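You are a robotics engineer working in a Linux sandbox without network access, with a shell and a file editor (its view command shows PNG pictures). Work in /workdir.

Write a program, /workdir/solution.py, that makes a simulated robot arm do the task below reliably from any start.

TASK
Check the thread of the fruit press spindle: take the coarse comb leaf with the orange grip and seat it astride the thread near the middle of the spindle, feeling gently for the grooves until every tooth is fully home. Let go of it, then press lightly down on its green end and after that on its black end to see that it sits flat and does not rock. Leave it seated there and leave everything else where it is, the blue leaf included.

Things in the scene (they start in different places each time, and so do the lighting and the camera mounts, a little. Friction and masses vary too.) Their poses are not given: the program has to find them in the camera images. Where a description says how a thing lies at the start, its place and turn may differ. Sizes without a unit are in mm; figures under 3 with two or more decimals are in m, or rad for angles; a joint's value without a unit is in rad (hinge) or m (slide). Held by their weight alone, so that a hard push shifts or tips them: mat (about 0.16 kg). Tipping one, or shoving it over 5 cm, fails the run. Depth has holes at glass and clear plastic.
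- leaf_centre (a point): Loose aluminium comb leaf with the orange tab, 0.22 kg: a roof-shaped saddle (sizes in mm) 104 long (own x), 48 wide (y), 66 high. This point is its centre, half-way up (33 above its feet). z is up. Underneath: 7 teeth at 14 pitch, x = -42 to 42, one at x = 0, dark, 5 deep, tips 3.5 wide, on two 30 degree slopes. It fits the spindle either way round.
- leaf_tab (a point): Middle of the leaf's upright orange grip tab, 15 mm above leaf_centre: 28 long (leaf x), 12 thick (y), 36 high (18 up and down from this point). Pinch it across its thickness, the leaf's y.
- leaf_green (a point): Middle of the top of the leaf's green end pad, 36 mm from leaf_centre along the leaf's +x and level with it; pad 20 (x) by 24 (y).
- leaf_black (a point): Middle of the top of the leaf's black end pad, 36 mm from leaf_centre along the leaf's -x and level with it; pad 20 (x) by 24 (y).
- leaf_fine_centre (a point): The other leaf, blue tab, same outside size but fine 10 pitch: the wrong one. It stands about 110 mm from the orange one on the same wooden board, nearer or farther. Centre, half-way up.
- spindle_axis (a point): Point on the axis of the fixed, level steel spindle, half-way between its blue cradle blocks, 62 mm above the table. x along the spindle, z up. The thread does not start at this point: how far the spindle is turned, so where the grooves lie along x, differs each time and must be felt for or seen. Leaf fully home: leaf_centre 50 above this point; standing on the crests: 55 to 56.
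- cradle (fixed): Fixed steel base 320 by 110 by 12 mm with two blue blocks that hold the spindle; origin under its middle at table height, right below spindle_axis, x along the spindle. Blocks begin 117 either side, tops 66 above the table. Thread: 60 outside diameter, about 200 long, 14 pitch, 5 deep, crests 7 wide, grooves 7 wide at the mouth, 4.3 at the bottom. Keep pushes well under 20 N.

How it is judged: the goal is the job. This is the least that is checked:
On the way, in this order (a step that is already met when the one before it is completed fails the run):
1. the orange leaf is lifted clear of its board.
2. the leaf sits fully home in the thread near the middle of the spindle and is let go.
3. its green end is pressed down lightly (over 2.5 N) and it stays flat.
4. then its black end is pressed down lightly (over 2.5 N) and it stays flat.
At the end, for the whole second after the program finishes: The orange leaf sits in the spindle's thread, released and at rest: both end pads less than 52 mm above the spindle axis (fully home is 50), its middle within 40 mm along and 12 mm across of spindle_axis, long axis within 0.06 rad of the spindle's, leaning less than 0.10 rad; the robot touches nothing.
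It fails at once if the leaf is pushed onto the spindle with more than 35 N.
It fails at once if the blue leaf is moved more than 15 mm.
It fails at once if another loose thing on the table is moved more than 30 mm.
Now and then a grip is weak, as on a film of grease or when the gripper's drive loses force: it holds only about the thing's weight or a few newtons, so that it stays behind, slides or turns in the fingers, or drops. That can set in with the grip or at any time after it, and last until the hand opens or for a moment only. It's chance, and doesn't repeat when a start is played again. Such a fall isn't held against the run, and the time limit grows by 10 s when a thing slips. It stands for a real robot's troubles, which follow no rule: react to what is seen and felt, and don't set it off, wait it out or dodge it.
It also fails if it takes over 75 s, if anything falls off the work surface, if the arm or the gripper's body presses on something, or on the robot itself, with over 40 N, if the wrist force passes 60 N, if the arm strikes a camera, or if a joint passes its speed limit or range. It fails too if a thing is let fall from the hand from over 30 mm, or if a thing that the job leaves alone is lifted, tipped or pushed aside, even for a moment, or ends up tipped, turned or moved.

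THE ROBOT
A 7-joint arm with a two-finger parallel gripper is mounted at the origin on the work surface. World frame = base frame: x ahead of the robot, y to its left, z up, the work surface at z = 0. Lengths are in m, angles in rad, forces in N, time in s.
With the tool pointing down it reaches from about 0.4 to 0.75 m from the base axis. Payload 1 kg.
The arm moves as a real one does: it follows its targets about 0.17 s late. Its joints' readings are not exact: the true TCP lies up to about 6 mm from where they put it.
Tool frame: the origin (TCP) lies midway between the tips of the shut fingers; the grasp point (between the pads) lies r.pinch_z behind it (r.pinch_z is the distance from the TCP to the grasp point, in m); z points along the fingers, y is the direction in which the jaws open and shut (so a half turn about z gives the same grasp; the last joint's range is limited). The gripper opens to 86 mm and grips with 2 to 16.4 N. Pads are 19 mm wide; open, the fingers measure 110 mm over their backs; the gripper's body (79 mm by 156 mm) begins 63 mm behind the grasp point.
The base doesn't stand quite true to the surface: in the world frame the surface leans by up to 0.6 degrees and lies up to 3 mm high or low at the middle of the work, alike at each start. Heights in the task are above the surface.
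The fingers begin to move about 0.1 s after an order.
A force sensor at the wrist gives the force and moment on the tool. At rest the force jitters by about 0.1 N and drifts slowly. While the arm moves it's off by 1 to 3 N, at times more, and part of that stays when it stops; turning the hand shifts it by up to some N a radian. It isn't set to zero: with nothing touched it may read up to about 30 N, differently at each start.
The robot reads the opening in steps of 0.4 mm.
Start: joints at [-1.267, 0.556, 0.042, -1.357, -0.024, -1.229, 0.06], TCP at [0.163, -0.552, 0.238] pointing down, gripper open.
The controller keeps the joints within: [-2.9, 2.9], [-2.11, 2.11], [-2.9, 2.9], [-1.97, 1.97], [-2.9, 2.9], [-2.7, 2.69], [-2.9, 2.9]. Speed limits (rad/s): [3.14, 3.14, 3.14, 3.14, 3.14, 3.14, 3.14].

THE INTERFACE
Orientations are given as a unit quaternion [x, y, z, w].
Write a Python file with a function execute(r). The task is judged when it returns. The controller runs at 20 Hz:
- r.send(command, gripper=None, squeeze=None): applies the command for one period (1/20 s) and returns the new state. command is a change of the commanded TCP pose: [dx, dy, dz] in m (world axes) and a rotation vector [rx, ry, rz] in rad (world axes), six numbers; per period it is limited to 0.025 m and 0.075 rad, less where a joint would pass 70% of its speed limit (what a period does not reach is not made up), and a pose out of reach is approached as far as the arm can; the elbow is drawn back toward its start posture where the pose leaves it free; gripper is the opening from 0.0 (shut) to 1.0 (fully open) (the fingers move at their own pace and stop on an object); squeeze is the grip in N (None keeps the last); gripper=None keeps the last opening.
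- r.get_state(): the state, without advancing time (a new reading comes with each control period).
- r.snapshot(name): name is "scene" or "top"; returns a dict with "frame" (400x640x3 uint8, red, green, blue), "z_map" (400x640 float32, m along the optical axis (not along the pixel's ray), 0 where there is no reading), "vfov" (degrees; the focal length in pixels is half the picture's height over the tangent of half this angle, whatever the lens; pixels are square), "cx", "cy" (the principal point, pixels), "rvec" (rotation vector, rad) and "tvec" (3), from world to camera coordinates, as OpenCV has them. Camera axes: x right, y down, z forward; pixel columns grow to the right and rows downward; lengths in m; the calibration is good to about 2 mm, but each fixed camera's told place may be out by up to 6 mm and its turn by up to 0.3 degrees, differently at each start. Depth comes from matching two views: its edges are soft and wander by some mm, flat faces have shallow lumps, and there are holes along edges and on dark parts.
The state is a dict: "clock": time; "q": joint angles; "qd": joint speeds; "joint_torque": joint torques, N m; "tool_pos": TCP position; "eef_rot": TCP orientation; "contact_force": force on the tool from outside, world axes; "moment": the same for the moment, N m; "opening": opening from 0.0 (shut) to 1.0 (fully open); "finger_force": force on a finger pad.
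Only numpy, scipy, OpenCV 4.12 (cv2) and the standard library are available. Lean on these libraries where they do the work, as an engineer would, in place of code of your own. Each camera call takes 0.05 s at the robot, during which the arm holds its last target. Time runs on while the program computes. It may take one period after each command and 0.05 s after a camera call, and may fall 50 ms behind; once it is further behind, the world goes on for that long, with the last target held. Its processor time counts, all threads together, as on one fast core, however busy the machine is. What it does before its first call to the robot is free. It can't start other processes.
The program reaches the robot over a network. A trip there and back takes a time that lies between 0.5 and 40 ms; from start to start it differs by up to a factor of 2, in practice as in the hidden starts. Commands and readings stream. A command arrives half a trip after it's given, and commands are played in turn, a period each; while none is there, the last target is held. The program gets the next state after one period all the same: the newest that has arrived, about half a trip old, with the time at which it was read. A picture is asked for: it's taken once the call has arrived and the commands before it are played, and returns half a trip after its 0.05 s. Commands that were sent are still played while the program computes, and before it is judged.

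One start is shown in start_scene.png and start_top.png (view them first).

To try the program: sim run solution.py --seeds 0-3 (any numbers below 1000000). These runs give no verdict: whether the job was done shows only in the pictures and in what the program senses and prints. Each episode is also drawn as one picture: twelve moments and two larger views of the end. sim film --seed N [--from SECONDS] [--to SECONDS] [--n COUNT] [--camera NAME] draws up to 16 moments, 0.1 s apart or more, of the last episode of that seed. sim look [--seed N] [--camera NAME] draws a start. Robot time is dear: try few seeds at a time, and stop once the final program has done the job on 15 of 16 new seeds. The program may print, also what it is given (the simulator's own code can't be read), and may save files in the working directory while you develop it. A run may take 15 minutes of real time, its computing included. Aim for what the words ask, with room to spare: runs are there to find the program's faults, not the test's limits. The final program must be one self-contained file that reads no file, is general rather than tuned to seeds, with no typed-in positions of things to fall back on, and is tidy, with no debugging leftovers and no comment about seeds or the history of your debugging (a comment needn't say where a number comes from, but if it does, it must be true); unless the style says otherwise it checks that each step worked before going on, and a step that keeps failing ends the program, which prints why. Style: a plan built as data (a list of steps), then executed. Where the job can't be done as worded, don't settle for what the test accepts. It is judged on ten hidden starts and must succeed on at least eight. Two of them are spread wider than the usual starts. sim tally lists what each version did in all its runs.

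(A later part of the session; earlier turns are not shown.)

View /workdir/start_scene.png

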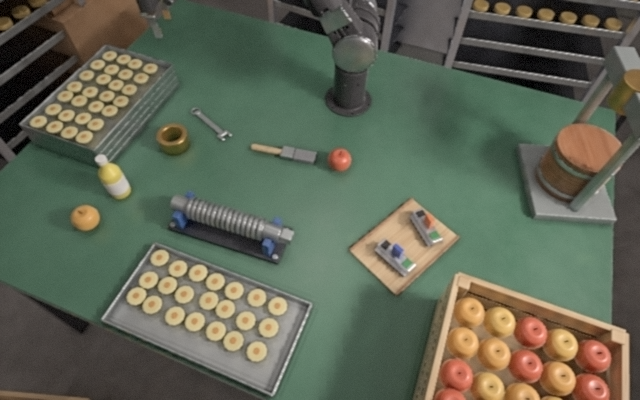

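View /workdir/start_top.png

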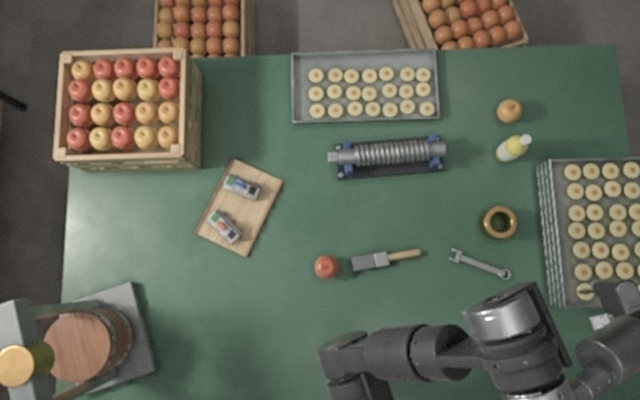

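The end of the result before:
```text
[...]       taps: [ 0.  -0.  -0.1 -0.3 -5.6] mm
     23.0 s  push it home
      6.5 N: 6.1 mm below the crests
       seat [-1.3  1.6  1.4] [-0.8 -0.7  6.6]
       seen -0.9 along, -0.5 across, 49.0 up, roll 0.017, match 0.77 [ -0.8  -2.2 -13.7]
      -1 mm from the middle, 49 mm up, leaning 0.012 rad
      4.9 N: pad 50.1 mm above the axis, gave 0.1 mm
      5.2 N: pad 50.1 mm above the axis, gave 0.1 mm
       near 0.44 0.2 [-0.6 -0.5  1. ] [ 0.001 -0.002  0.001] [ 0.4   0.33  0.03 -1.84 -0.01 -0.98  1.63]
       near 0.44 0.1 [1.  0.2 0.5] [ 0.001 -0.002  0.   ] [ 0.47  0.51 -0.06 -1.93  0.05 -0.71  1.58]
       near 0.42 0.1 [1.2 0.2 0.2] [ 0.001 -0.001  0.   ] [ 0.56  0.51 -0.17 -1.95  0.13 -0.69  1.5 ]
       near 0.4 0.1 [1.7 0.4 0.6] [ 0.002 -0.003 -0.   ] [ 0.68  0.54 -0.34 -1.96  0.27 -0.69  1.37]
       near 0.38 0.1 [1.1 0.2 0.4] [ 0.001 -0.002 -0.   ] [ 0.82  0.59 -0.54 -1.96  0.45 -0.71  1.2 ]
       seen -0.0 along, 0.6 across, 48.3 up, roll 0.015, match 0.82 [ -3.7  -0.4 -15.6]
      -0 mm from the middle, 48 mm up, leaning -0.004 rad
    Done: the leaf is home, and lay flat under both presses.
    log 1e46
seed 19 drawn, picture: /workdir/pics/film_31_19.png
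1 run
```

```bash
cd /workdir; cat > fall.py <<'E'
import pickle,sys,numpy as np,cv2, solution as S
np.set_printoptions(precision=3,suppress=True,linewidth=160)
class R:
    def __init__(s,sh): s.sh=sh; s.i=0
    def snapshot(s,n): x=s.sh[s.i]; assert x[1]==n; s.i+=1; return x[2]
    def get_state(s): return s.sh[0][3]
rows=[]
for k in sys.argv[1:]:
    log,sh,sp=pickle.load(open('logs/%s.pkl'%k,'rb')); r=R(sh); j=S.Job(r); S.find_spindle(j); S.find_leaf_on_board(j)
    r.i=[x[0] for x in sh].index('find_leaf_again')
    try: S.find_leaf_again(j)
    except S.StepFailed as e: print(e)
    print(k,j.leaf.p,j.spindle.R.T@(j.leaf.p-j.spindle.p),S.Rotation.from_matrix(j.spindle.R.T@j.leaf.R).as_euler('xyz'))
    row=[]
    for n,v in j.views.items():
        u,w=v.project(j.leaf.p).astype(int); im=cv2.resize(v.shots[0]['frame'][w-45:w+45,u-70:u+70,::-1],None,fx=5,fy=5,interpolation=cv2.INTER_CUBIC)
        for P,c in(([0,0,.033],(0,0,255)),([.036,0,0],(0,255,0)),([-.036,0,0],(255,255,255))):
            q=(v.project(j.leaf.p+j.leaf.R@P)-[u-70,w-45]+.5)*5; cv2.circle(im,tuple(q.astype(int)),4,c)
        row.append(im)
    rows.append(np.hstack(row))
cv2.imwrite('a.png',np.vstack(rows))
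E
python3 fall.py 017e c00b 1c4f
```

View /workdir/a.png

```bash
cd /workdir; cat solution.py
```

```text
the leaf has fallen over; its tab cannot be reached
017e [ 0.569 -0.237  0.009] [-0.031 -0.129 -0.053] [-1.885  0.012  1.768]
the leaf has fallen over; its tab cannot be reached
c00b [ 0.402 -0.091  0.011] [-0.001  0.163 -0.051] [-1.855  0.049  1.31 ]
the leaf has fallen over; its tab cannot be reached
1c4f [ 0.447 -0.081  0.013] [ 0.001  0.09  -0.049] [ 2.122 -0.022 -3.099]
```

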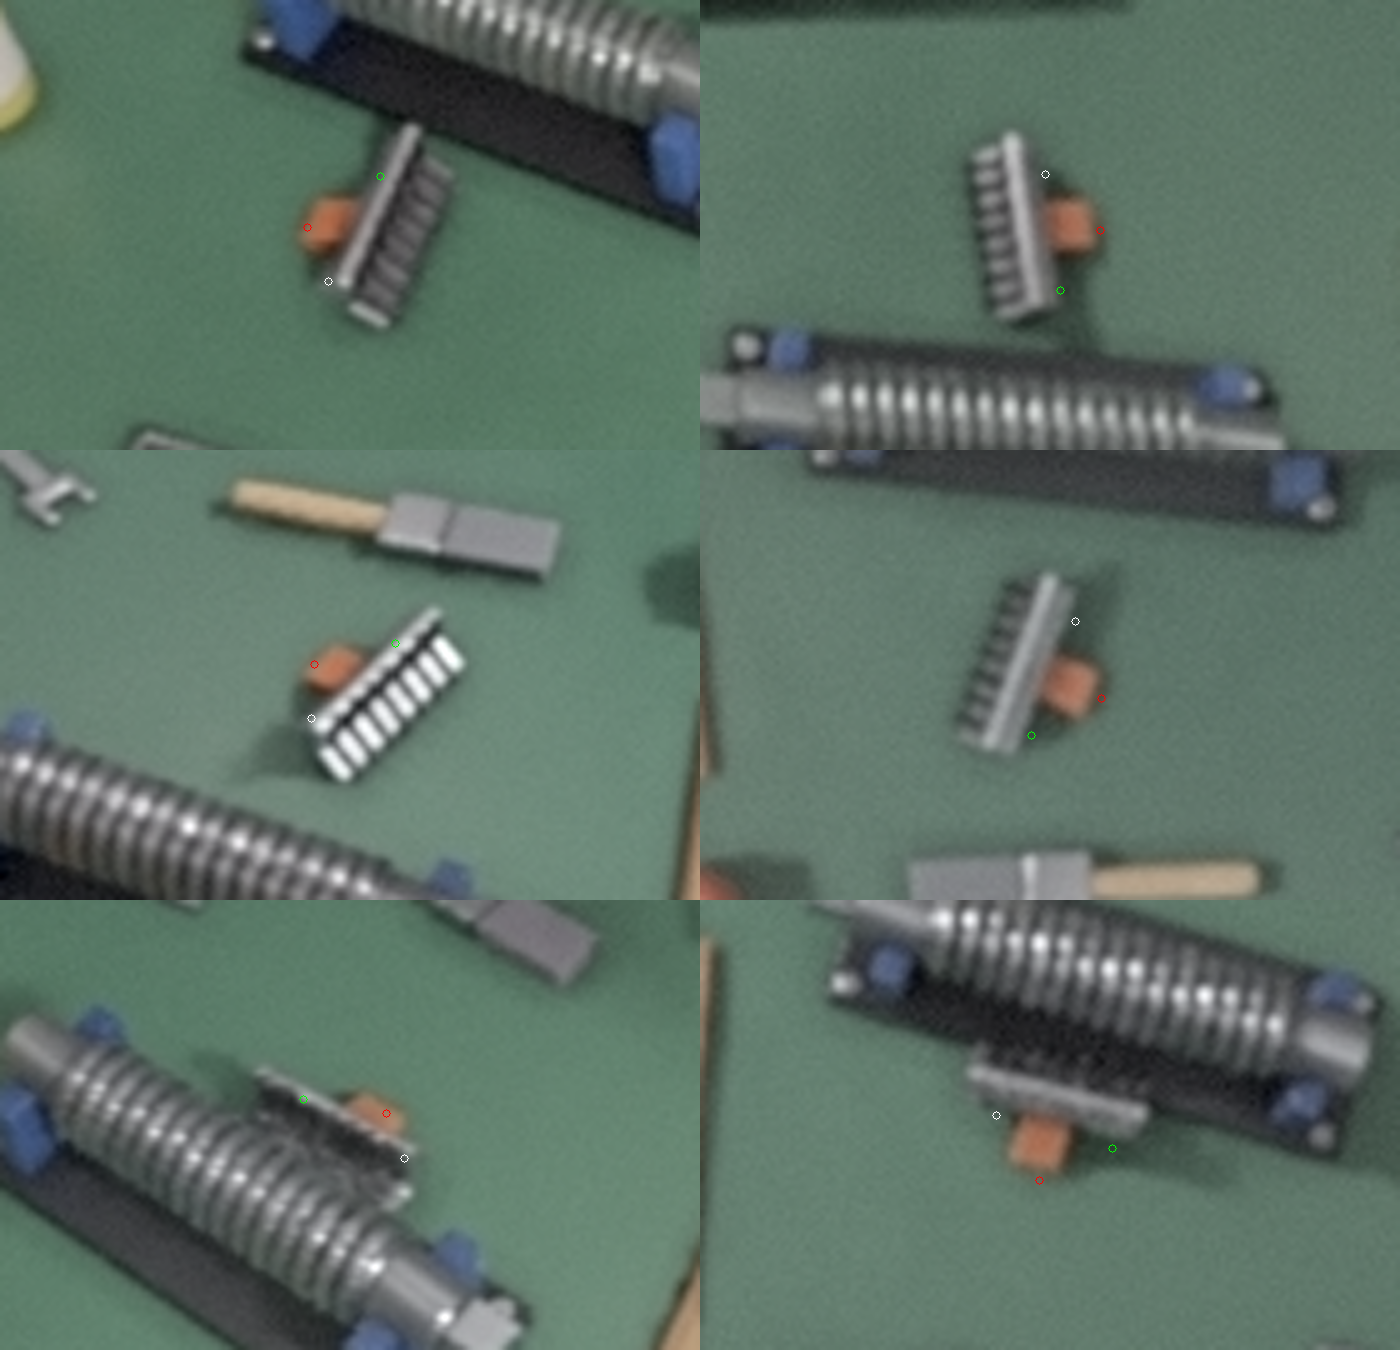

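```text
"""Seat the orange comb leaf in the spindle's thread, then press both its ends.

The cameras find the spindle and the leaf by fitting their shapes to the depth
pictures, and are tied to the arm by fitting the gripper's housing. The grooves
are found by tapping; the seat is gauged with the fingertips against a crest.

All poses are in the table frame: the world frame, levelled onto the surface.
The job is the list PLAN at the end of this file; execute() works through it.
"""
from collections import Counter, deque, namedtuple
from functools import cached_property, partial

import cv2
import numpy as np
from scipy.optimize import least_squares
from scipy.spatial import ConvexHull
from scipy.spatial.transform import Rotation

MM = 1e-3
PERIOD = 0.05
TIME_LIMIT = 75.0
RESEAT_TIME = 35.0              # to seat the leaf anew and press it again
UP = np.array([0.0, 0.0, 1.0])
POINT_DOWN = np.diag([1.0, -1.0, -1.0])

# The things.
BOARD_TOP = 6 * MM
LEAF_FEET = 33 * MM             # feet below the leaf's centre
PAD_ALONG = 36 * MM             # end pads from the leaf's centre
TAB_THICKNESS = 12 * MM
LEAF_WEIGHT = 2.2
AXIS_HEIGHT = 62 * MM
CREST_RADIUS = 30 * MM
BLOCK_ALONG = 127 * MM          # middles of the cradle blocks from the spindle's
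HOME = 50 * MM                  # leaf's centre above the axis, fully home
ON_CRESTS = 56 * MM             # the same, standing on the crests

# The robot.
FULL_OPENING = 86 * MM
CLEAR_OPENING = 42 * MM
SQUEEZE = 16.4
TIP_HEIGHT = 5 * MM             # fingertips above the leaf's centre in the grip
SHOULDER = 282.2 * MM * UP      # on the second joint's axis
WRIST_TURN = 2.2                # furthest the hand is turned from the arm's direction

# Heights of the fingertips, speeds and forces.
TRAVEL_HEIGHT = 0.22
CARRY_HEIGHT = 0.16
HOVER = 6 * MM                  # over a surface that has only been seen
FEEL_SPEED = 5 * MM
TOUCH_FORCE = 2.5
SEAT_FORCE = 5.0
PRESS_FORCE = 4.5
BUMP_FORCE = 15.0

# Places along the spindle to tap: closer together than the 3.5 mm in which a
# tooth enters a groove, over one pitch, and back again in between.
TAPS = np.array([0, 2.5, 5, 7.5, 10, 12.5, 11.2, 8.7, 6.2, 3.7, 1.2, -1.3]) * MM

Pose = namedtuple("Pose", "p R")
Fit = namedtuple("Fit", "pose cost matched")
X, Y, Z, ROLL, PITCH, YAW = range(6)


class StepFailed(Exception):
    """A step's check did not pass."""


def require(condition, problem):
    if not condition:
        raise StepFailed(problem)


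def turn(rotvec):
    return Rotation.from_rotvec(rotvec).as_matrix()


def turn_z(angle):
    return turn(np.multiply.outer(angle, UP))


def yaw_of(R):
    return np.arctan2(R[1, 0], R[0, 0])


def azimuth(p):
    return np.arctan2(p[1], p[0])


def wrap(angle, period=2 * np.pi):
    return (angle + period / 2) % period - period / 2


def at_height(p, z):
    return np.array([p[0], p[1], z])


# ------------------------------------------------------------------ cameras

class View:
    """A few averaged pictures of one camera, levelled onto the table.

    `table` is the surface as this camera sees it in the world frame; it is
    measured unless given. `shift` moves this camera's points onto another's.
    """

    def __init__(self, shots, table=None, shift=0.0):
        first = shots[0]
        depths = np.array([shot["z_map"] for shot in shots])
        readings = (depths > 0).sum(0)
        self.valid = readings > 0
        self.depth = (depths.sum(0) / np.maximum(readings, 1)).astype(np.float32)
        self.shots = shots
        self.focal = self.depth.shape[0] / 2 / np.tan(np.radians(first["vfov"]) / 2)
        self.centre = np.array([first["cx"], first["cy"]])
        self.R = turn(np.array(first["rvec"], float)).T
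        self.origin = -self.R @ first["tvec"]
        self.table = table or self._measure_table()
        self.R = self.table.R.T @ self.R
        self.origin = self.table.R.T @ (self.origin - self.table.p) + shift

    def _measure_table(self):
        P = self._cloud(3)[self.valid[::3, ::3]]
        reach = np.hypot(P[:, 0], P[:, 1])
        P = P[(abs(P[:, 2]) < 25 * MM) & (reach > 0.25) & (reach < 0.85)]
        require(len(P) > 1000, "a camera does not show the table")
        A = np.c_[P[:, :2], np.ones(len(P))]
        inlier = np.ones(len(P), bool)
        for _ in range(6):
            plane = np.linalg.lstsq(A[inlier], P[inlier, 2], rcond=None)[0]
            off = P[:, 2] - A @ plane
            inlier = abs(off) < 2 * off[inlier].std() + 0.5 * MM
        return Pose(plane[2] * UP, turn([plane[1], -plane[0], 0.0]))

    def _cloud(self, stride):
        v, u = np.indices(self.depth.shape)[:, ::stride, ::stride]
        return self.origin + self.rays(u, v) * self.depth[::stride, ::stride, None]

    def rays(self, u, v):
        """Directions through pixels, of unit length along the optical axis."""
        x, y = (u - self.centre[0]) / self.focal, (v - self.centre[1]) / self.focal
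        return np.stack([x, y, np.ones_like(x)], -1) @ self.R.T

    def project(self, points):
        seen = (points - self.origin) @ self.R
        return seen[..., :2] / seen[..., 2:] * self.focal + self.centre

    def sample(self, image, points):
        u, v = np.moveaxis(np.rint(self.project(points)).astype(int), -1, 0)
        return image[v.clip(0, image.shape[0] - 1), u.clip(0, image.shape[1] - 1)]

    def plane_depth(self, height):
        v, u = np.indices(self.depth.shape)
        return ((height - self.origin[2]) / self.rays(u, v)[..., 2]).astype(np.float32)

    @cached_property
    def points(self):
        return self._cloud(1)

    @cached_property
    def height(self):
        """Height above the table; far below it where there is no reading."""
        return np.where(self.valid, self.points[..., 2], -1.0)

    @cached_property
    def tint(self):
        """How red, green and blue each pixel is, whatever its brightness."""
        frame = np.mean([shot["frame"] for shot in self.shots], 0, dtype=np.float32)
        r, g, b = cv2.split(frame)
        total = r + g + b + 30
        return {"red": (r - g) / total, "green": (g - np.maximum(r, b)) / total,
                "blue": (b - r) / total}


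def prism(x0, x1, profile):
    """Face planes of a convex part of the leaf, mirrored in y; sizes in mm."""
    corners = [(x, side * y, z) for x in (x0, x1) for side in (-1, 1) for y, z in profile]
    planes = np.unique(ConvexHull(np.array(corners) * MM).equations.round(7), axis=0)
    return planes.astype(np.float32)


LEAF_PARTS = [
    prism(-52, 52, [(14.2, -3.3), (14.2, -25)]),            # back
    prism(-52, 52, [(14.2, -17), (23.8, -21), (19, -33)]),  # roof and teeth
    prism(-14, 14, [(6, -3), (6, 33)]),                    # tab
    prism(26, 46, [(12, -3), (12, 0)]),                    # green pad
    prism(-46, -26, [(12, -3), (12, 0)]),                  # black pad
]
TAB_SPOTS = np.array([(x, 0, 30) for x in (-7, 0, 7)]) * MM
GREEN_SPOTS = np.array([(36 + x, y, 0) for x in (-4, 4) for y in (-5, 5)]) * MM
BLACK_SPOTS = GREEN_SPOTS * [-1, 1, 1]
FLOOR_SPOTS = np.array([(x, y, -33) for x in (-40, 0, 40) for y in (-42, 42)]
                       + [(-72, 0, -33), (72, 0, -33)]) * MM


class LeafFitter:
    """Matches a drawn leaf to a patch of a depth picture.

    `backdrop` is the depth picture without the leaf. The loss is bounded, so
    whatever hides part of the leaf does not pull at the fit.
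    """

    SIZE = 64
    LEVER = 40.0    # a turn is counted as the mm it moves a point this far out

    def __init__(self, view, backdrop, near):
        limit = np.array(view.depth.shape[::-1]) - self.SIZE
        u0, v0 = np.clip(np.rint(view.project(near)).astype(int) - self.SIZE // 2, 0, limit)
        self.patch = patch = np.s_[v0:v0 + self.SIZE, u0:u0 + self.SIZE]
        self.origin = view.origin
        self.depth, self.backdrop = view.depth[patch], backdrop[patch]
        self.valid = view.valid[patch]
        self.rays = {}
        for fine in (1, 2):
            v, u = (np.indices((self.SIZE * fine,) * 2) + 0.5) / fine - 0.5
            self.rays[fine] = view.rays(u + u0, v + v0).reshape(-1, 3).T.astype(np.float32)

    def draw(self, pose, fine):
        """Blurred as the camera does: the depth error in mm, and the leaf's cover."""
        eye = np.append(pose.R.T @ (self.origin - pose.p), 1).astype(np.float32)
        rays = pose.R.T.astype(np.float32) @ self.rays[fine]
        nearest = np.full(rays.shape[1], np.inf, np.float32)
        for planes in LEAF_PARTS:
            outside = planes @ eye
            closing = (planes[:, :3] @ rays) / -outside[:, None]
            enter = closing[outside > 0].min(0)
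            hit = (enter > 0) & (enter > closing[outside <= 0].max(0))
            nearest[hit] = np.minimum(nearest[hit], 1 / enter[hit])
        cover = np.isfinite(nearest)
        layers = np.dstack([np.where(cover, nearest, 0), cover]).astype(np.float32)
        layers = cv2.resize(layers.reshape(self.SIZE * fine, -1, 2), (self.SIZE,) * 2,
                            interpolation=cv2.INTER_AREA)
        depth, cover = cv2.split(cv2.GaussianBlur(layers, (0, 0), 1.0))
        error = depth + (1 - cover) * self.backdrop - self.depth
        return error * self.valid / MM, cover

    def cost(self, pose, fine=1):
        return np.minimum(abs(self.draw(pose, fine)[0]), 15).sum()

    def refine(self, start, free):
        """Improve the pose in the free ones of its own six directions."""
        def moved(x):
            change = np.zeros(6)
            change[list(free)] = x
            return Pose(start.p + start.R @ change[:3] * MM, start.R @ turn(change[3:] / self.LEVER))

        def error(x, fine):
            return self.draw(moved(x), fine)[0].ravel()

        def slopes(x, fine):
            steps = np.eye(len(x)) * 1.6 / fine
            return np.transpose([error(x + h, fine) - error(x - h, fine) for h in steps]) * fine / 3.2

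        x = np.zeros(len(free))
        for fine, scale in ((1, 12.0), (2, 5.0)):
            x = least_squares(error, x, slopes, args=(fine,), loss="arctan", f_scale=scale,
                              x_scale=5.0, max_nfev=6, ftol=1e-3).x
        residual, cover = self.draw(moved(x), 2)
        fits = (abs(residual) < 5) & (self.backdrop - self.depth > 5 * MM) & self.valid
        matched = fits.sum(where=cover > 0.5) / max((cover > 0.5).sum(), 1)
        return Fit(moved(x), self.cost(moved(x), 2), matched)

    def best(self, guesses, free, tries=1):
        """Refine the most promising guesses and keep the best fit."""
        fits = [self.refine(guess, free) for guess in sorted(guesses, key=self.cost)[:tries]]
        return min(fits, key=lambda fit: fit.cost)


def spot_leaf_on_board(view):
    """Rough pose of the leaf that stands at board height and has an orange tab."""
    centre_height = BOARD_TOP + LEAF_FEET
    tab_tops = view.points[(abs(view.height - centre_height - 31 * MM) < 12 * MM)
                           & (view.tint["red"] > 0.015)]
    tab_tops = tab_tops[np.hypot(tab_tops[:, 0], tab_tops[:, 1]) < 0.85]
    require(len(tab_tops), "no orange tab in sight")
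    places = np.unique(np.rint(tab_tops[:, :2] / (4 * MM)), axis=0) * 4 * MM
    places = np.c_[places, np.full(len(places), centre_height)]
    turns = turn_z(np.radians(np.arange(0, 360, 10)))

    def under(image, spots):
        return view.sample(image, places[:, None, None] + spots @ turns.transpose(0, 2, 1))

    cost = 0.0
    for spots in (TAB_SPOTS, GREEN_SPOTS, BLACK_SPOTS, FLOOR_SPOTS):
        off = abs(under(view.height, spots) - centre_height - spots[:, 2])
        cost += np.minimum(off / (15 * MM), 1).mean(-1)
    for tint, spots in (("red", TAB_SPOTS), ("green", GREEN_SPOTS)):
        cost += 1 - np.clip(under(view.tint[tint], spots).mean(-1) / 0.055, 0, 1)
    i, j = np.unravel_index(cost.argmin(), cost.shape)
    require(cost[i, j] < 1.8, "nothing on the board looks like the orange leaf")
    return Pose(places[i], turns[j])


def spot_moved_leaf(view, backdrop):
    """Possible poses of the leaf, from what is new against the backdrop."""
    new = view.valid & (backdrop - view.depth > 8 * MM) & (view.height > 8 * MM)
    new = cv2.morphologyEx(new.astype(np.uint8), cv2.MORPH_OPEN, np.ones((3, 3)))
    count, labels, stats, _ = cv2.connectedComponentsWithStats(new)
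    blobs = [labels == i for i in range(1, count) if 150 < stats[i, cv2.CC_STAT_AREA] < 1500]
    blobs = [blob for blob in blobs if view.height[blob].max() < 0.18]
    require(blobs, "the leaf is not in sight")
    P = view.points[max(blobs, key=lambda blob: (view.tint["red"][blob] > 0.06).sum())]
    middle = P.mean(0)
    length = np.linalg.svd(P[:, :2] - middle[:2], full_matrices=False)[2][0]
    guesses = []
    for roll in (0, 0.5, -0.5, 1.1, -1.1, 1.85, -1.85, 2.5, -2.5):
        for pitch in (0, 0.4, -0.4):
            for yaw in azimuth(length) + np.array([0, 0.25, -0.25]):
                R = Rotation.from_euler("xyz", [roll, pitch, yaw]).as_matrix()
                guesses += [Pose(middle + R[:, 2] * 10 * MM - UP * sink, R)
                            for sink in (5 * MM, 15 * MM)]
    return guesses


def green_end_forward(pose, views):
    """The pose, turned end for end if need be so that its +x is the green end."""
    def green(spots):
        return sum(view.sample(view.tint["green"], pose.p + spots @ pose.R.T).mean()
                   for view in views)
    return pose if green(GREEN_SPOTS) >= green(BLACK_SPOTS) else Pose(pose.p, pose.R @ turn_z(np.pi))


def spot_spindle(view):
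    """Pose of the spindle's middle: the grey ridge with blue blocks at both ends."""
    blue = view.points[(view.tint["blue"] > 0.08) & (abs(view.height - 52 * MM) < 22 * MM)]
    ridge = (abs(view.height - 86 * MM) < 14 * MM) & (abs(view.tint["blue"]) < 0.07)
    ridge = cv2.morphologyEx(ridge.astype(np.uint8), cv2.MORPH_CLOSE, np.ones((3, 3)))
    count, labels, stats, _ = cv2.connectedComponentsWithStats(ridge)
    found = []
    for i in np.flatnonzero(stats[1:, cv2.CC_STAT_AREA] > 300) + 1:
        P = view.points[(labels == i) & view.valid]
        middle = at_height(P.mean(0), AXIS_HEIGHT)
        R = turn_z(azimuth(np.linalg.svd(P[:, :2] - middle[:2], full_matrices=False)[2][0]))
        x, y, _ = ((blue - middle) @ R).T
        ends = [x[(abs(y) < 60 * MM) & (abs(x - side * BLOCK_ALONG) < 45 * MM)] for side in (-1, 1)]
        if min(map(len, ends)) >= 8:
            middle += R[:, 0] * np.mean([np.median(end) for end in ends])
            found.append((min(map(len, ends)), Pose(middle, R)))
    require(found, "the spindle is not in sight")
    p, R = max(found, key=lambda item: item[0])[1]

    Q = (view.points[view.height > AXIS_HEIGHT + 6 * MM] - p) @ R
    eye = (R.T @ (view.origin - p))[1:]
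    radius = np.hypot(Q[:, 1], Q[:, 2])
    facing = Q[:, 1:] @ eye > 0.72 * radius * np.linalg.norm(eye)
    x, y, z = Q[facing & (abs(Q[:, 0]) < 95 * MM) & (radius < 40 * MM)].T
    across, skew, _ = least_squares(lambda c: np.hypot(y - c[0] - c[1] * x, z) - c[2],
< truncated lines 348-538 >
...lock(self):
        return self.robot.get_state()["clock"]

    def look(self, camera, count=3):
        shots = [self.robot.snapshot(camera) for _ in range(count)]
        view = View(shots, self.tables.get(camera), self.shifts.get(camera, 0.0))
        self.tables[camera], self.views[camera] = view.table, view
        return view

    def look_at_hand(self):
        """Let the arm come to rest, then tie the scene camera to its readings."""
        self.arm.hold(0.4)
        view = self.look("scene")
        self.arm.hold(0.1)
        self.offset = spot_hand(view, self.arm.pose)

    def fit_leaf(self, camera, guesses, free, tries=1):
        fitter = LeafFitter(self.views[camera], self.backdrops[camera], guesses[0].p)
        return fitter.best(guesses, free, tries)

    def on_spindle(self, along, up):
        """The point, in the arm's readings, along and above the spindle's middle."""
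        return self.spindle.p + self.spindle.R @ [along, 0, up] - self.offset


def find_spindle(job):
    views = [job.look("scene"), job.look("top")]
    scene, top = (spot_spindle(view) for view in views)
    skew = wrap(yaw_of(top.R) - yaw_of(scene.R), np.pi)
    require(np.linalg.norm(scene.p - top.p) < 35 * MM and abs(skew) < 0.05,
            "the cameras disagree on the spindle")
    job.spindle = Pose(scene.p, scene.R @ turn_z(skew / 2))
    job.shifts["top"] = scene.p - top.p
    job.offset = job.shifts["top"] / 2
    lean = Rotation.from_matrix([view.table.R for view in views]).mean().as_matrix()
    job.arm = Arm(job.robot, Pose(np.mean([view.table.p for view in views], 0), lean))


def take_leaf_pose(job, guesses, free, tries=1):
    """Fit in the top view, then in the scene view unless the leaf is hidden there."""
    top = job.fit_leaf("top", guesses, free, tries)
    nearby = [Pose(top.pose.p + np.array([dx, dy, 0]) * MM, top.pose.R)
              for dx in (0, -6, 6) for dy in (0, -6, 6)]
    scene = job.fit_leaf("scene", nearby, free)
    require(max(top.matched, scene.matched) > 0.6, "the leaf's shape does not match the pictures")
    job.leaf = scene.pose if scene.matched > 0.5 else top.pose


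def find_leaf_on_board(job):
    guess = spot_leaf_on_board(job.look("top"))
    job.backdrops = {name: view.plane_depth(BOARD_TOP) for name, view in job.views.items()}
    take_leaf_pose(job, [guess], (X, Y, Z, YAW))
    for name, view in job.views.items():
        _, cover = (fitter := LeafFitter(view, job.backdrops[name], job.leaf.p)).draw(job.leaf, 1)
        hidden = np.zeros(view.depth.shape, np.uint8)
        hidden[fitter.patch] = cv2.dilate((cover > 0.05).astype(np.uint8), np.ones((5, 5)))
        job.backdrops[name] = np.where((hidden > 0) | ~view.valid, job.backdrops[name], view.depth)


def empty_hand(job):
    """Put down what is held, gently, and get the fingers clear of it."""
    arm = job.arm
    arm.hold(0.2)
    if arm.has_tab:
        arm.touch(job.free_force, arm.target[2] - LEAF_FEET + 5 * MM, force=1.8, speed=10 * MM)
    arm.set_fingers(CLEAR_OPENING)
    arm.hold(0.35)
    arm.move(at_height(arm.target, max(arm.target[2], job.on_spindle(0, HOME + 60 * MM)[2])))


def stand_back(job):
    """Move to where both cameras see the place of the last work."""
    arm = job.arm
    aside = -0.8 if azimuth(arm.target) > 0.2 else 0.8
    arm.move(at_height(arm.target, TRAVEL_HEIGHT))
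    arm.move(turn_z(aside) @ arm.target, arm.heading + aside, speed=0.3)
    arm.hold(0.2)


def find_leaf_again(job):
    job.look("scene")
    guesses = spot_moved_leaf(job.look("top"), job.backdrops["top"])
    take_leaf_pose(job, guesses, range(6), tries=3)
    require(job.leaf.R[2, 2] > np.cos(0.7), "the leaf has fallen over; its tab cannot be reached")
    if job.leaf.R[2, 2] > np.cos(0.12):
        job.leaf = Pose(job.leaf.p, turn_z(yaw_of(job.leaf.R)))
    job.leaf = green_end_forward(job.leaf, job.views.values())


def go_to_leaf(job):
    arm = job.arm
    arm.set_fingers(CLEAR_OPENING)
    above = job.leaf.p - job.offset + UP * 75 * MM
    arm.move(at_height(above, TRAVEL_HEIGHT), arm.heading_for(yaw_of(job.leaf.R), above), speed=0.3)
    arm.move(above)
    job.look_at_hand()
    arm.adopt_pose()


def pinch_tab(job):
    arm = job.arm
    normal = job.leaf.R[:, 2]
    tilt = Rotation.align_vectors([normal], [UP])[0].as_rotvec()
    grip = job.leaf.p - job.offset + normal * TIP_HEIGHT
    heading = arm.heading_for(yaw_of(turn(tilt).T @ job.leaf.R), grip)
    arm.set_fingers(CLEAR_OPENING)
    arm.move(grip + normal * 45 * MM, heading, tilt)
    arm.move(grip + UP * 3.5 * MM, heading, tilt, speed=0.06)
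    # The joints follow best in a slow, steady motion: adopt the pose after one.
    arm.touch(arm.steady_force, 3.5 * MM, force=4.0)
    arm.hold(0.25)
    arm.adopt_pose()
    job.free_force = arm.steady_force - UP * LEAF_WEIGHT
    arm.set_fingers(0.0)
    arm.hold(0.55)
    require(arm.has_tab, f"the fingers closed to {arm.gap / MM:.0f} mm, not on the tab")


def lift_leaf(job):
    arm = job.arm
    arm.move(at_height(arm.target, CARRY_HEIGHT), tilt=arm.tilt, speed=0.1, carrying=True)


def carry_to_spindle(job):
    arm = job.arm
    goal = at_height(job.on_spindle(job.first_tap, 0), CARRY_HEIGHT)
    arm.move(goal, arm.heading_for(yaw_of(job.spindle.R), goal), speed=0.2, carrying=True)


def line_up(job):
    """See how the leaf hangs in the fingers, and hold it level just over the crests."""
    arm = job.arm
    job.look_at_hand()
    job.free_force = arm.steady_force
    heading = arm.heading
    tips, R = arm.pose.p + job.offset, turn_z(heading)
    guesses = [Pose(tips - R @ turn([0, pitch, 0]) @ UP * (TIP_HEIGHT + slid), R @ turn([0, pitch, 0]))
               for slid in (0, 8 * MM, 16 * MM) for pitch in (0, 0.25, -0.25)]
    held = job.fit_leaf("scene", guesses, (X, Y, Z, PITCH))
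    arm.hold(0.1)
    if np.linalg.norm(arm.pose.p - arm.target) > 4 * MM:
        arm.adopt_pose()
    require(arm.has_tab, "the leaf slipped out of the fingers")
    require(held.matched > 0.3, "the leaf is not seen in the fingers")
    pitch = Rotation.from_matrix(R.T @ held.pose.R).as_rotvec()[1]
    tilt = -R[:, 1] * pitch * (abs(pitch) > 0.06)
    hanging = turn(tilt) @ (held.pose.p - tips)
    hanging -= R[:, 1] * (hanging @ R[:, 1]) / 2
    print(f"  held: {(R.T @ (held.pose.p - tips) / MM).round(1)} mm from the tips, pitch {pitch:.2f}, match {held.matched:.2f}")  #DBG
    # The leaf's roof centres it, and the sinking wrist gives way outward far
    # more readily than inward: so aim a little toward the base.
    start = job.on_spindle(job.first_tap, ON_CRESTS + HOVER) - hanging
    start -= R[:, 1] * np.sign(R[:, 1] @ start) * 0.7 * MM
    arm.move(start, heading, tilt, carrying=True)
    arm.hold(0.2)


def feel_for_grooves(job):
    """Tap the leaf along the thread until one tap goes deeper than another."""
    arm = job.arm
    axis = job.spindle.R[:, 0]
    first = arm.target
    contacts = []

    def tap(along):
        if contacts:
            over = first + axis * along
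            arm.rise_clear(contacts[-1][2] + 8 * MM)
            arm.move(at_height(over, arm.target[2]), tilt=arm.tilt, carrying=True)
            crests = max(first[2] - HOVER, *(p[2] for p in contacts))
            arm.move(at_height(over, crests + 2.5 * MM), tilt=arm.tilt, carrying=True)
        require(arm.touch(job.free_force, 20 * MM), "the leaf did not meet the thread")
        contacts.append(arm.pose.p)
        print('   tap', (job.spindle.R.T @ (arm.pose.p - arm.target) / MM).round(1), (job.spindle.R.T @ (arm.force - job.free_force)).round(1))  #DBG

    for along in TAPS:
        tap(along)
        heights = np.array(contacts)[:, 2]
        if np.ptp(heights) > 3 * MM:
            break
    print(f"  taps: {((heights - heights[0]) / MM).round(1)} mm")
    require(np.ptp(heights) > 3 * MM, "no groove was felt")
    require(np.ptp(heights) < 8 * MM, "the leaf slid in the fingers")
    job.crest_tap = heights.max()
    if heights.argmin() < len(heights) - 1:
        tap((contacts[heights.argmin()] - first) @ axis)


def push_home(job):
    arm = job.arm
    push = arm.bear_down(job.free_force, SEAT_FORCE, arm.slide)
    job.seat = arm.pose.p
    drop = job.crest_tap - job.seat[2]
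    print(f"  {push:.1f} N: {drop / MM:.1f} mm below the crests")
    print('   seat', (job.spindle.R.T @ (arm.pose.p - arm.target) / MM).round(1), (job.spindle.R.T @ (arm.force - job.free_force)).round(1))  #DBG
    require(drop > 4 * MM, "the teeth did not go home")


def let_go(job):
    arm = job.arm
    arm.set_fingers(CLEAR_OPENING)
    arm.hold(0.35)
    require(arm.gap > TAB_THICKNESS + 12 * MM, "the fingers did not open")
    arm.move(at_height(arm.target, job.on_spindle(0, HOME + 60 * MM)[2]))


def find_leaf_on_spindle(job):
    job.look_at_hand()
    p, R = job.spindle
    guesses = [Pose(p + R @ ([along, 0, 0] + turn([roll, 0, 0]) @ UP * (HOME + 2 * MM)), R @ turn([roll, 0, 0]))
               for along in np.array([0, -6, 6, -12, 12, -18, 18]) * MM for roll in (0, -0.12, 0.12)]
    seen = job.fit_leaf("scene", guesses, (X, Y, Z, ROLL))
    along, across, up = R.T @ (seen.pose.p - p)
    roll = Rotation.from_matrix(R.T @ seen.pose.R).as_rotvec()[0]
    print(f"   seen {along / MM:.1f} along, {across / MM:.1f} across, {up / MM:.1f} up, roll {roll:.3f}, match {seen.matched:.2f}", job.seat is not None and (R.T @ (seen.pose.p - job.seat - job.offset) / MM).round(1))  #DBG
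    require(seen.matched > 0.5 and abs(up - HOME) < 12 * MM, "the leaf is not on the spindle")
    job.lean = (roll - 2 * across / up) / 3
    job.leaf = green_end_forward(Pose(seen.pose.p, R), [job.views["scene"]])
    if up < (HOME + ON_CRESTS) / 2:
        job.first_tap = along - 5 * MM


def check_seat(job):
    """The leaf as just seen must be upright in the grooves; be fussy while there is time."""
    along, _, up = job.spindle.R.T @ (job.leaf.p - job.spindle.p)
    print(f"  {along / MM:.0f} mm from the middle, {up / MM:.0f} mm up, leaning {job.lean:.3f} rad")
    require(abs(along) < 30 * MM, "the leaf is far from the middle")
    require(up < HOME + 4 * MM, "the leaf stands on the crests")
    require(abs(job.lean) < (0.055 if job.clock < TIME_LIMIT - RESEAT_TIME else 0.09), "the leaf leans")


def over_leaf(job, along, height):
    """A point over the leaf's middle line, `along` toward its green end."""
    axis = job.leaf.R[:, 0]
    return at_height(job.seat + axis * ((job.leaf.p - job.offset - job.seat) @ axis + along), height)


def reach_down(arm, spot):
    """Bring the shut fingers across and down to a spot; return the wrist reading there."""
    arm.set_fingers(0.0)
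    arm.move(at_height(spot, arm.target[2]))
    arm.move(spot, speed=0.1)
    arm.hold(0.3)
    return arm.steady_force


def gauge_crest(job):
    """Touch a crest beside the leaf: the zero from which the pads are measured."""
    arm = job.arm
    free = reach_down(arm, over_leaf(job, 2 * PAD_ALONG, job.on_spindle(0, CREST_RADIUS + HOVER)[2]))
    felt = arm.touch(free, 16 * MM)
    job.crest = arm.pose.p[2]
    print(f"   crest {(job.crest - job.on_spindle(0, CREST_RADIUS)[2]) / MM:.1f}")  #DBG
    arm.move(at_height(arm.target, job.crest + 34 * MM))
    require(felt, "the thread was not felt")


def press_end(job, side):
    """Press one end pad lightly; it must be at the home height and not give way."""
    arm = job.arm
    pad = over_leaf(job, side * PAD_ALONG, job.crest + HOME - CREST_RADIUS)
    # A slow, straight run-in steadies the joints; the last of the way is a swing.
    run_in, last_bit = 4.5 * MM, 2 * MM
    free = reach_down(arm, pad + arm.shoulder_motion(pad)[0] * last_bit + UP * run_in)
    felt = (arm.touch(free, run_in, force=1.5)
            or arm.touch(free, 3 * last_bit, force=1.2, speed=2 * MM, way=arm.swing))
    first = arm.pose.p
    push = arm.bear_down(free, PRESS_FORCE, arm.swing) if felt else 0.0
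    arm.hold(0.5)
    height, gave = HOME + arm.pose.p[2] - pad[2], first[2] - arm.pose.p[2]
    print('   press', (job.spindle.R.T @ (first - pad) / MM).round(1), (job.spindle.R.T @ (arm.pose.p - pad) / MM).round(1), (job.spindle.R.T @ (arm.force - free)).round(1))  #DBG
    arm.lift_off()
    arm.move(at_height(arm.target, pad[2] + 48 * MM))
    print(f"  {push:.1f} N: pad {height / MM:.1f} mm above the axis, gave {gave / MM:.1f} mm")
    require(push > 3.3, "the pad was not pressed")
    require(abs(height - HOME) < 2 * MM, "the pad is not at the home height")
    require(gave < 1.2 * MM, "the leaf rocked")


def withdraw(job):
    job.arm.move(at_height(job.arm.target, TRAVEL_HEIGHT))


# A step is followed by the next in the list, or by the one named in `then`.
# If its check fails, work goes on from the one named in `otherwise`.
Step = namedtuple("Step", "name action otherwise then", defaults=(None,))
DONE = "done"
ATTEMPTS = 3

PLAN = [
    Step("find the spindle", find_spindle, "find the spindle"),
    Step("find the orange leaf", find_leaf_on_board, "find the orange leaf"),
    Step("go to the leaf", go_to_leaf, "stand back"),
    Step("pinch the tab", pinch_tab, "empty the hand"),
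    Step("lift the leaf", lift_leaf, "empty the hand"),
    Step("carry it to the spindle", carry_to_spindle, "empty the hand"),
    Step("line it up", line_up, "empty the hand"),
    Step("feel for the grooves", feel_for_grooves, "empty the hand"),
    Step("push it home", push_home, "empty the hand"),
    Step("let go", let_go, "let go"),
    Step("look at the seat", find_leaf_on_spindle, "stand back"),
    Step("check the seat", check_seat, "pinch the tab"),
    Step("gauge a crest", gauge_crest, "empty the hand"),
    Step("press the green end", partial(press_end, side=+1), "empty the hand"),
    Step("press the black end", partial(press_end, side=-1), "empty the hand"),
    Step("withdraw", withdraw, "withdraw"),
    Step("look at the result", find_leaf_on_spindle, "stand back"),
    Step("check the result", check_seat, "pinch the tab", then=DONE),
    # Ways back into the job after a slip or a bad seat.
    Step("empty the hand", empty_hand, "empty the hand"),
    Step("look on the spindle", find_leaf_on_spindle, "stand back", then="pinch the tab"),
    Step("stand back", stand_back, "stand back"),
    Step("find the leaf again", find_leaf_again, "find the leaf again", then="go to the leaf"),
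]


def execute(r):
    job = Job(r)
    names = [step.name for step in PLAN]
    failures = Counter()
    name = names[0]
    while name != DONE:
        index = names.index(name)
        step = PLAN[index]
        print(f"{job.clock:5.1f} s  {step.name}")
        try:
            step.action(job)
            name = step.then or names[index + 1]
        except StepFailed as problem:
            failures[name] += 1
            if failures[name] == ATTEMPTS:
                print(f"Stopped: '{name}' keeps failing: {problem}.")
                return
            print(f"  failed: {problem}")
            name = step.otherwise
    print("Done: the leaf is home, and lay flat under both presses.")
```

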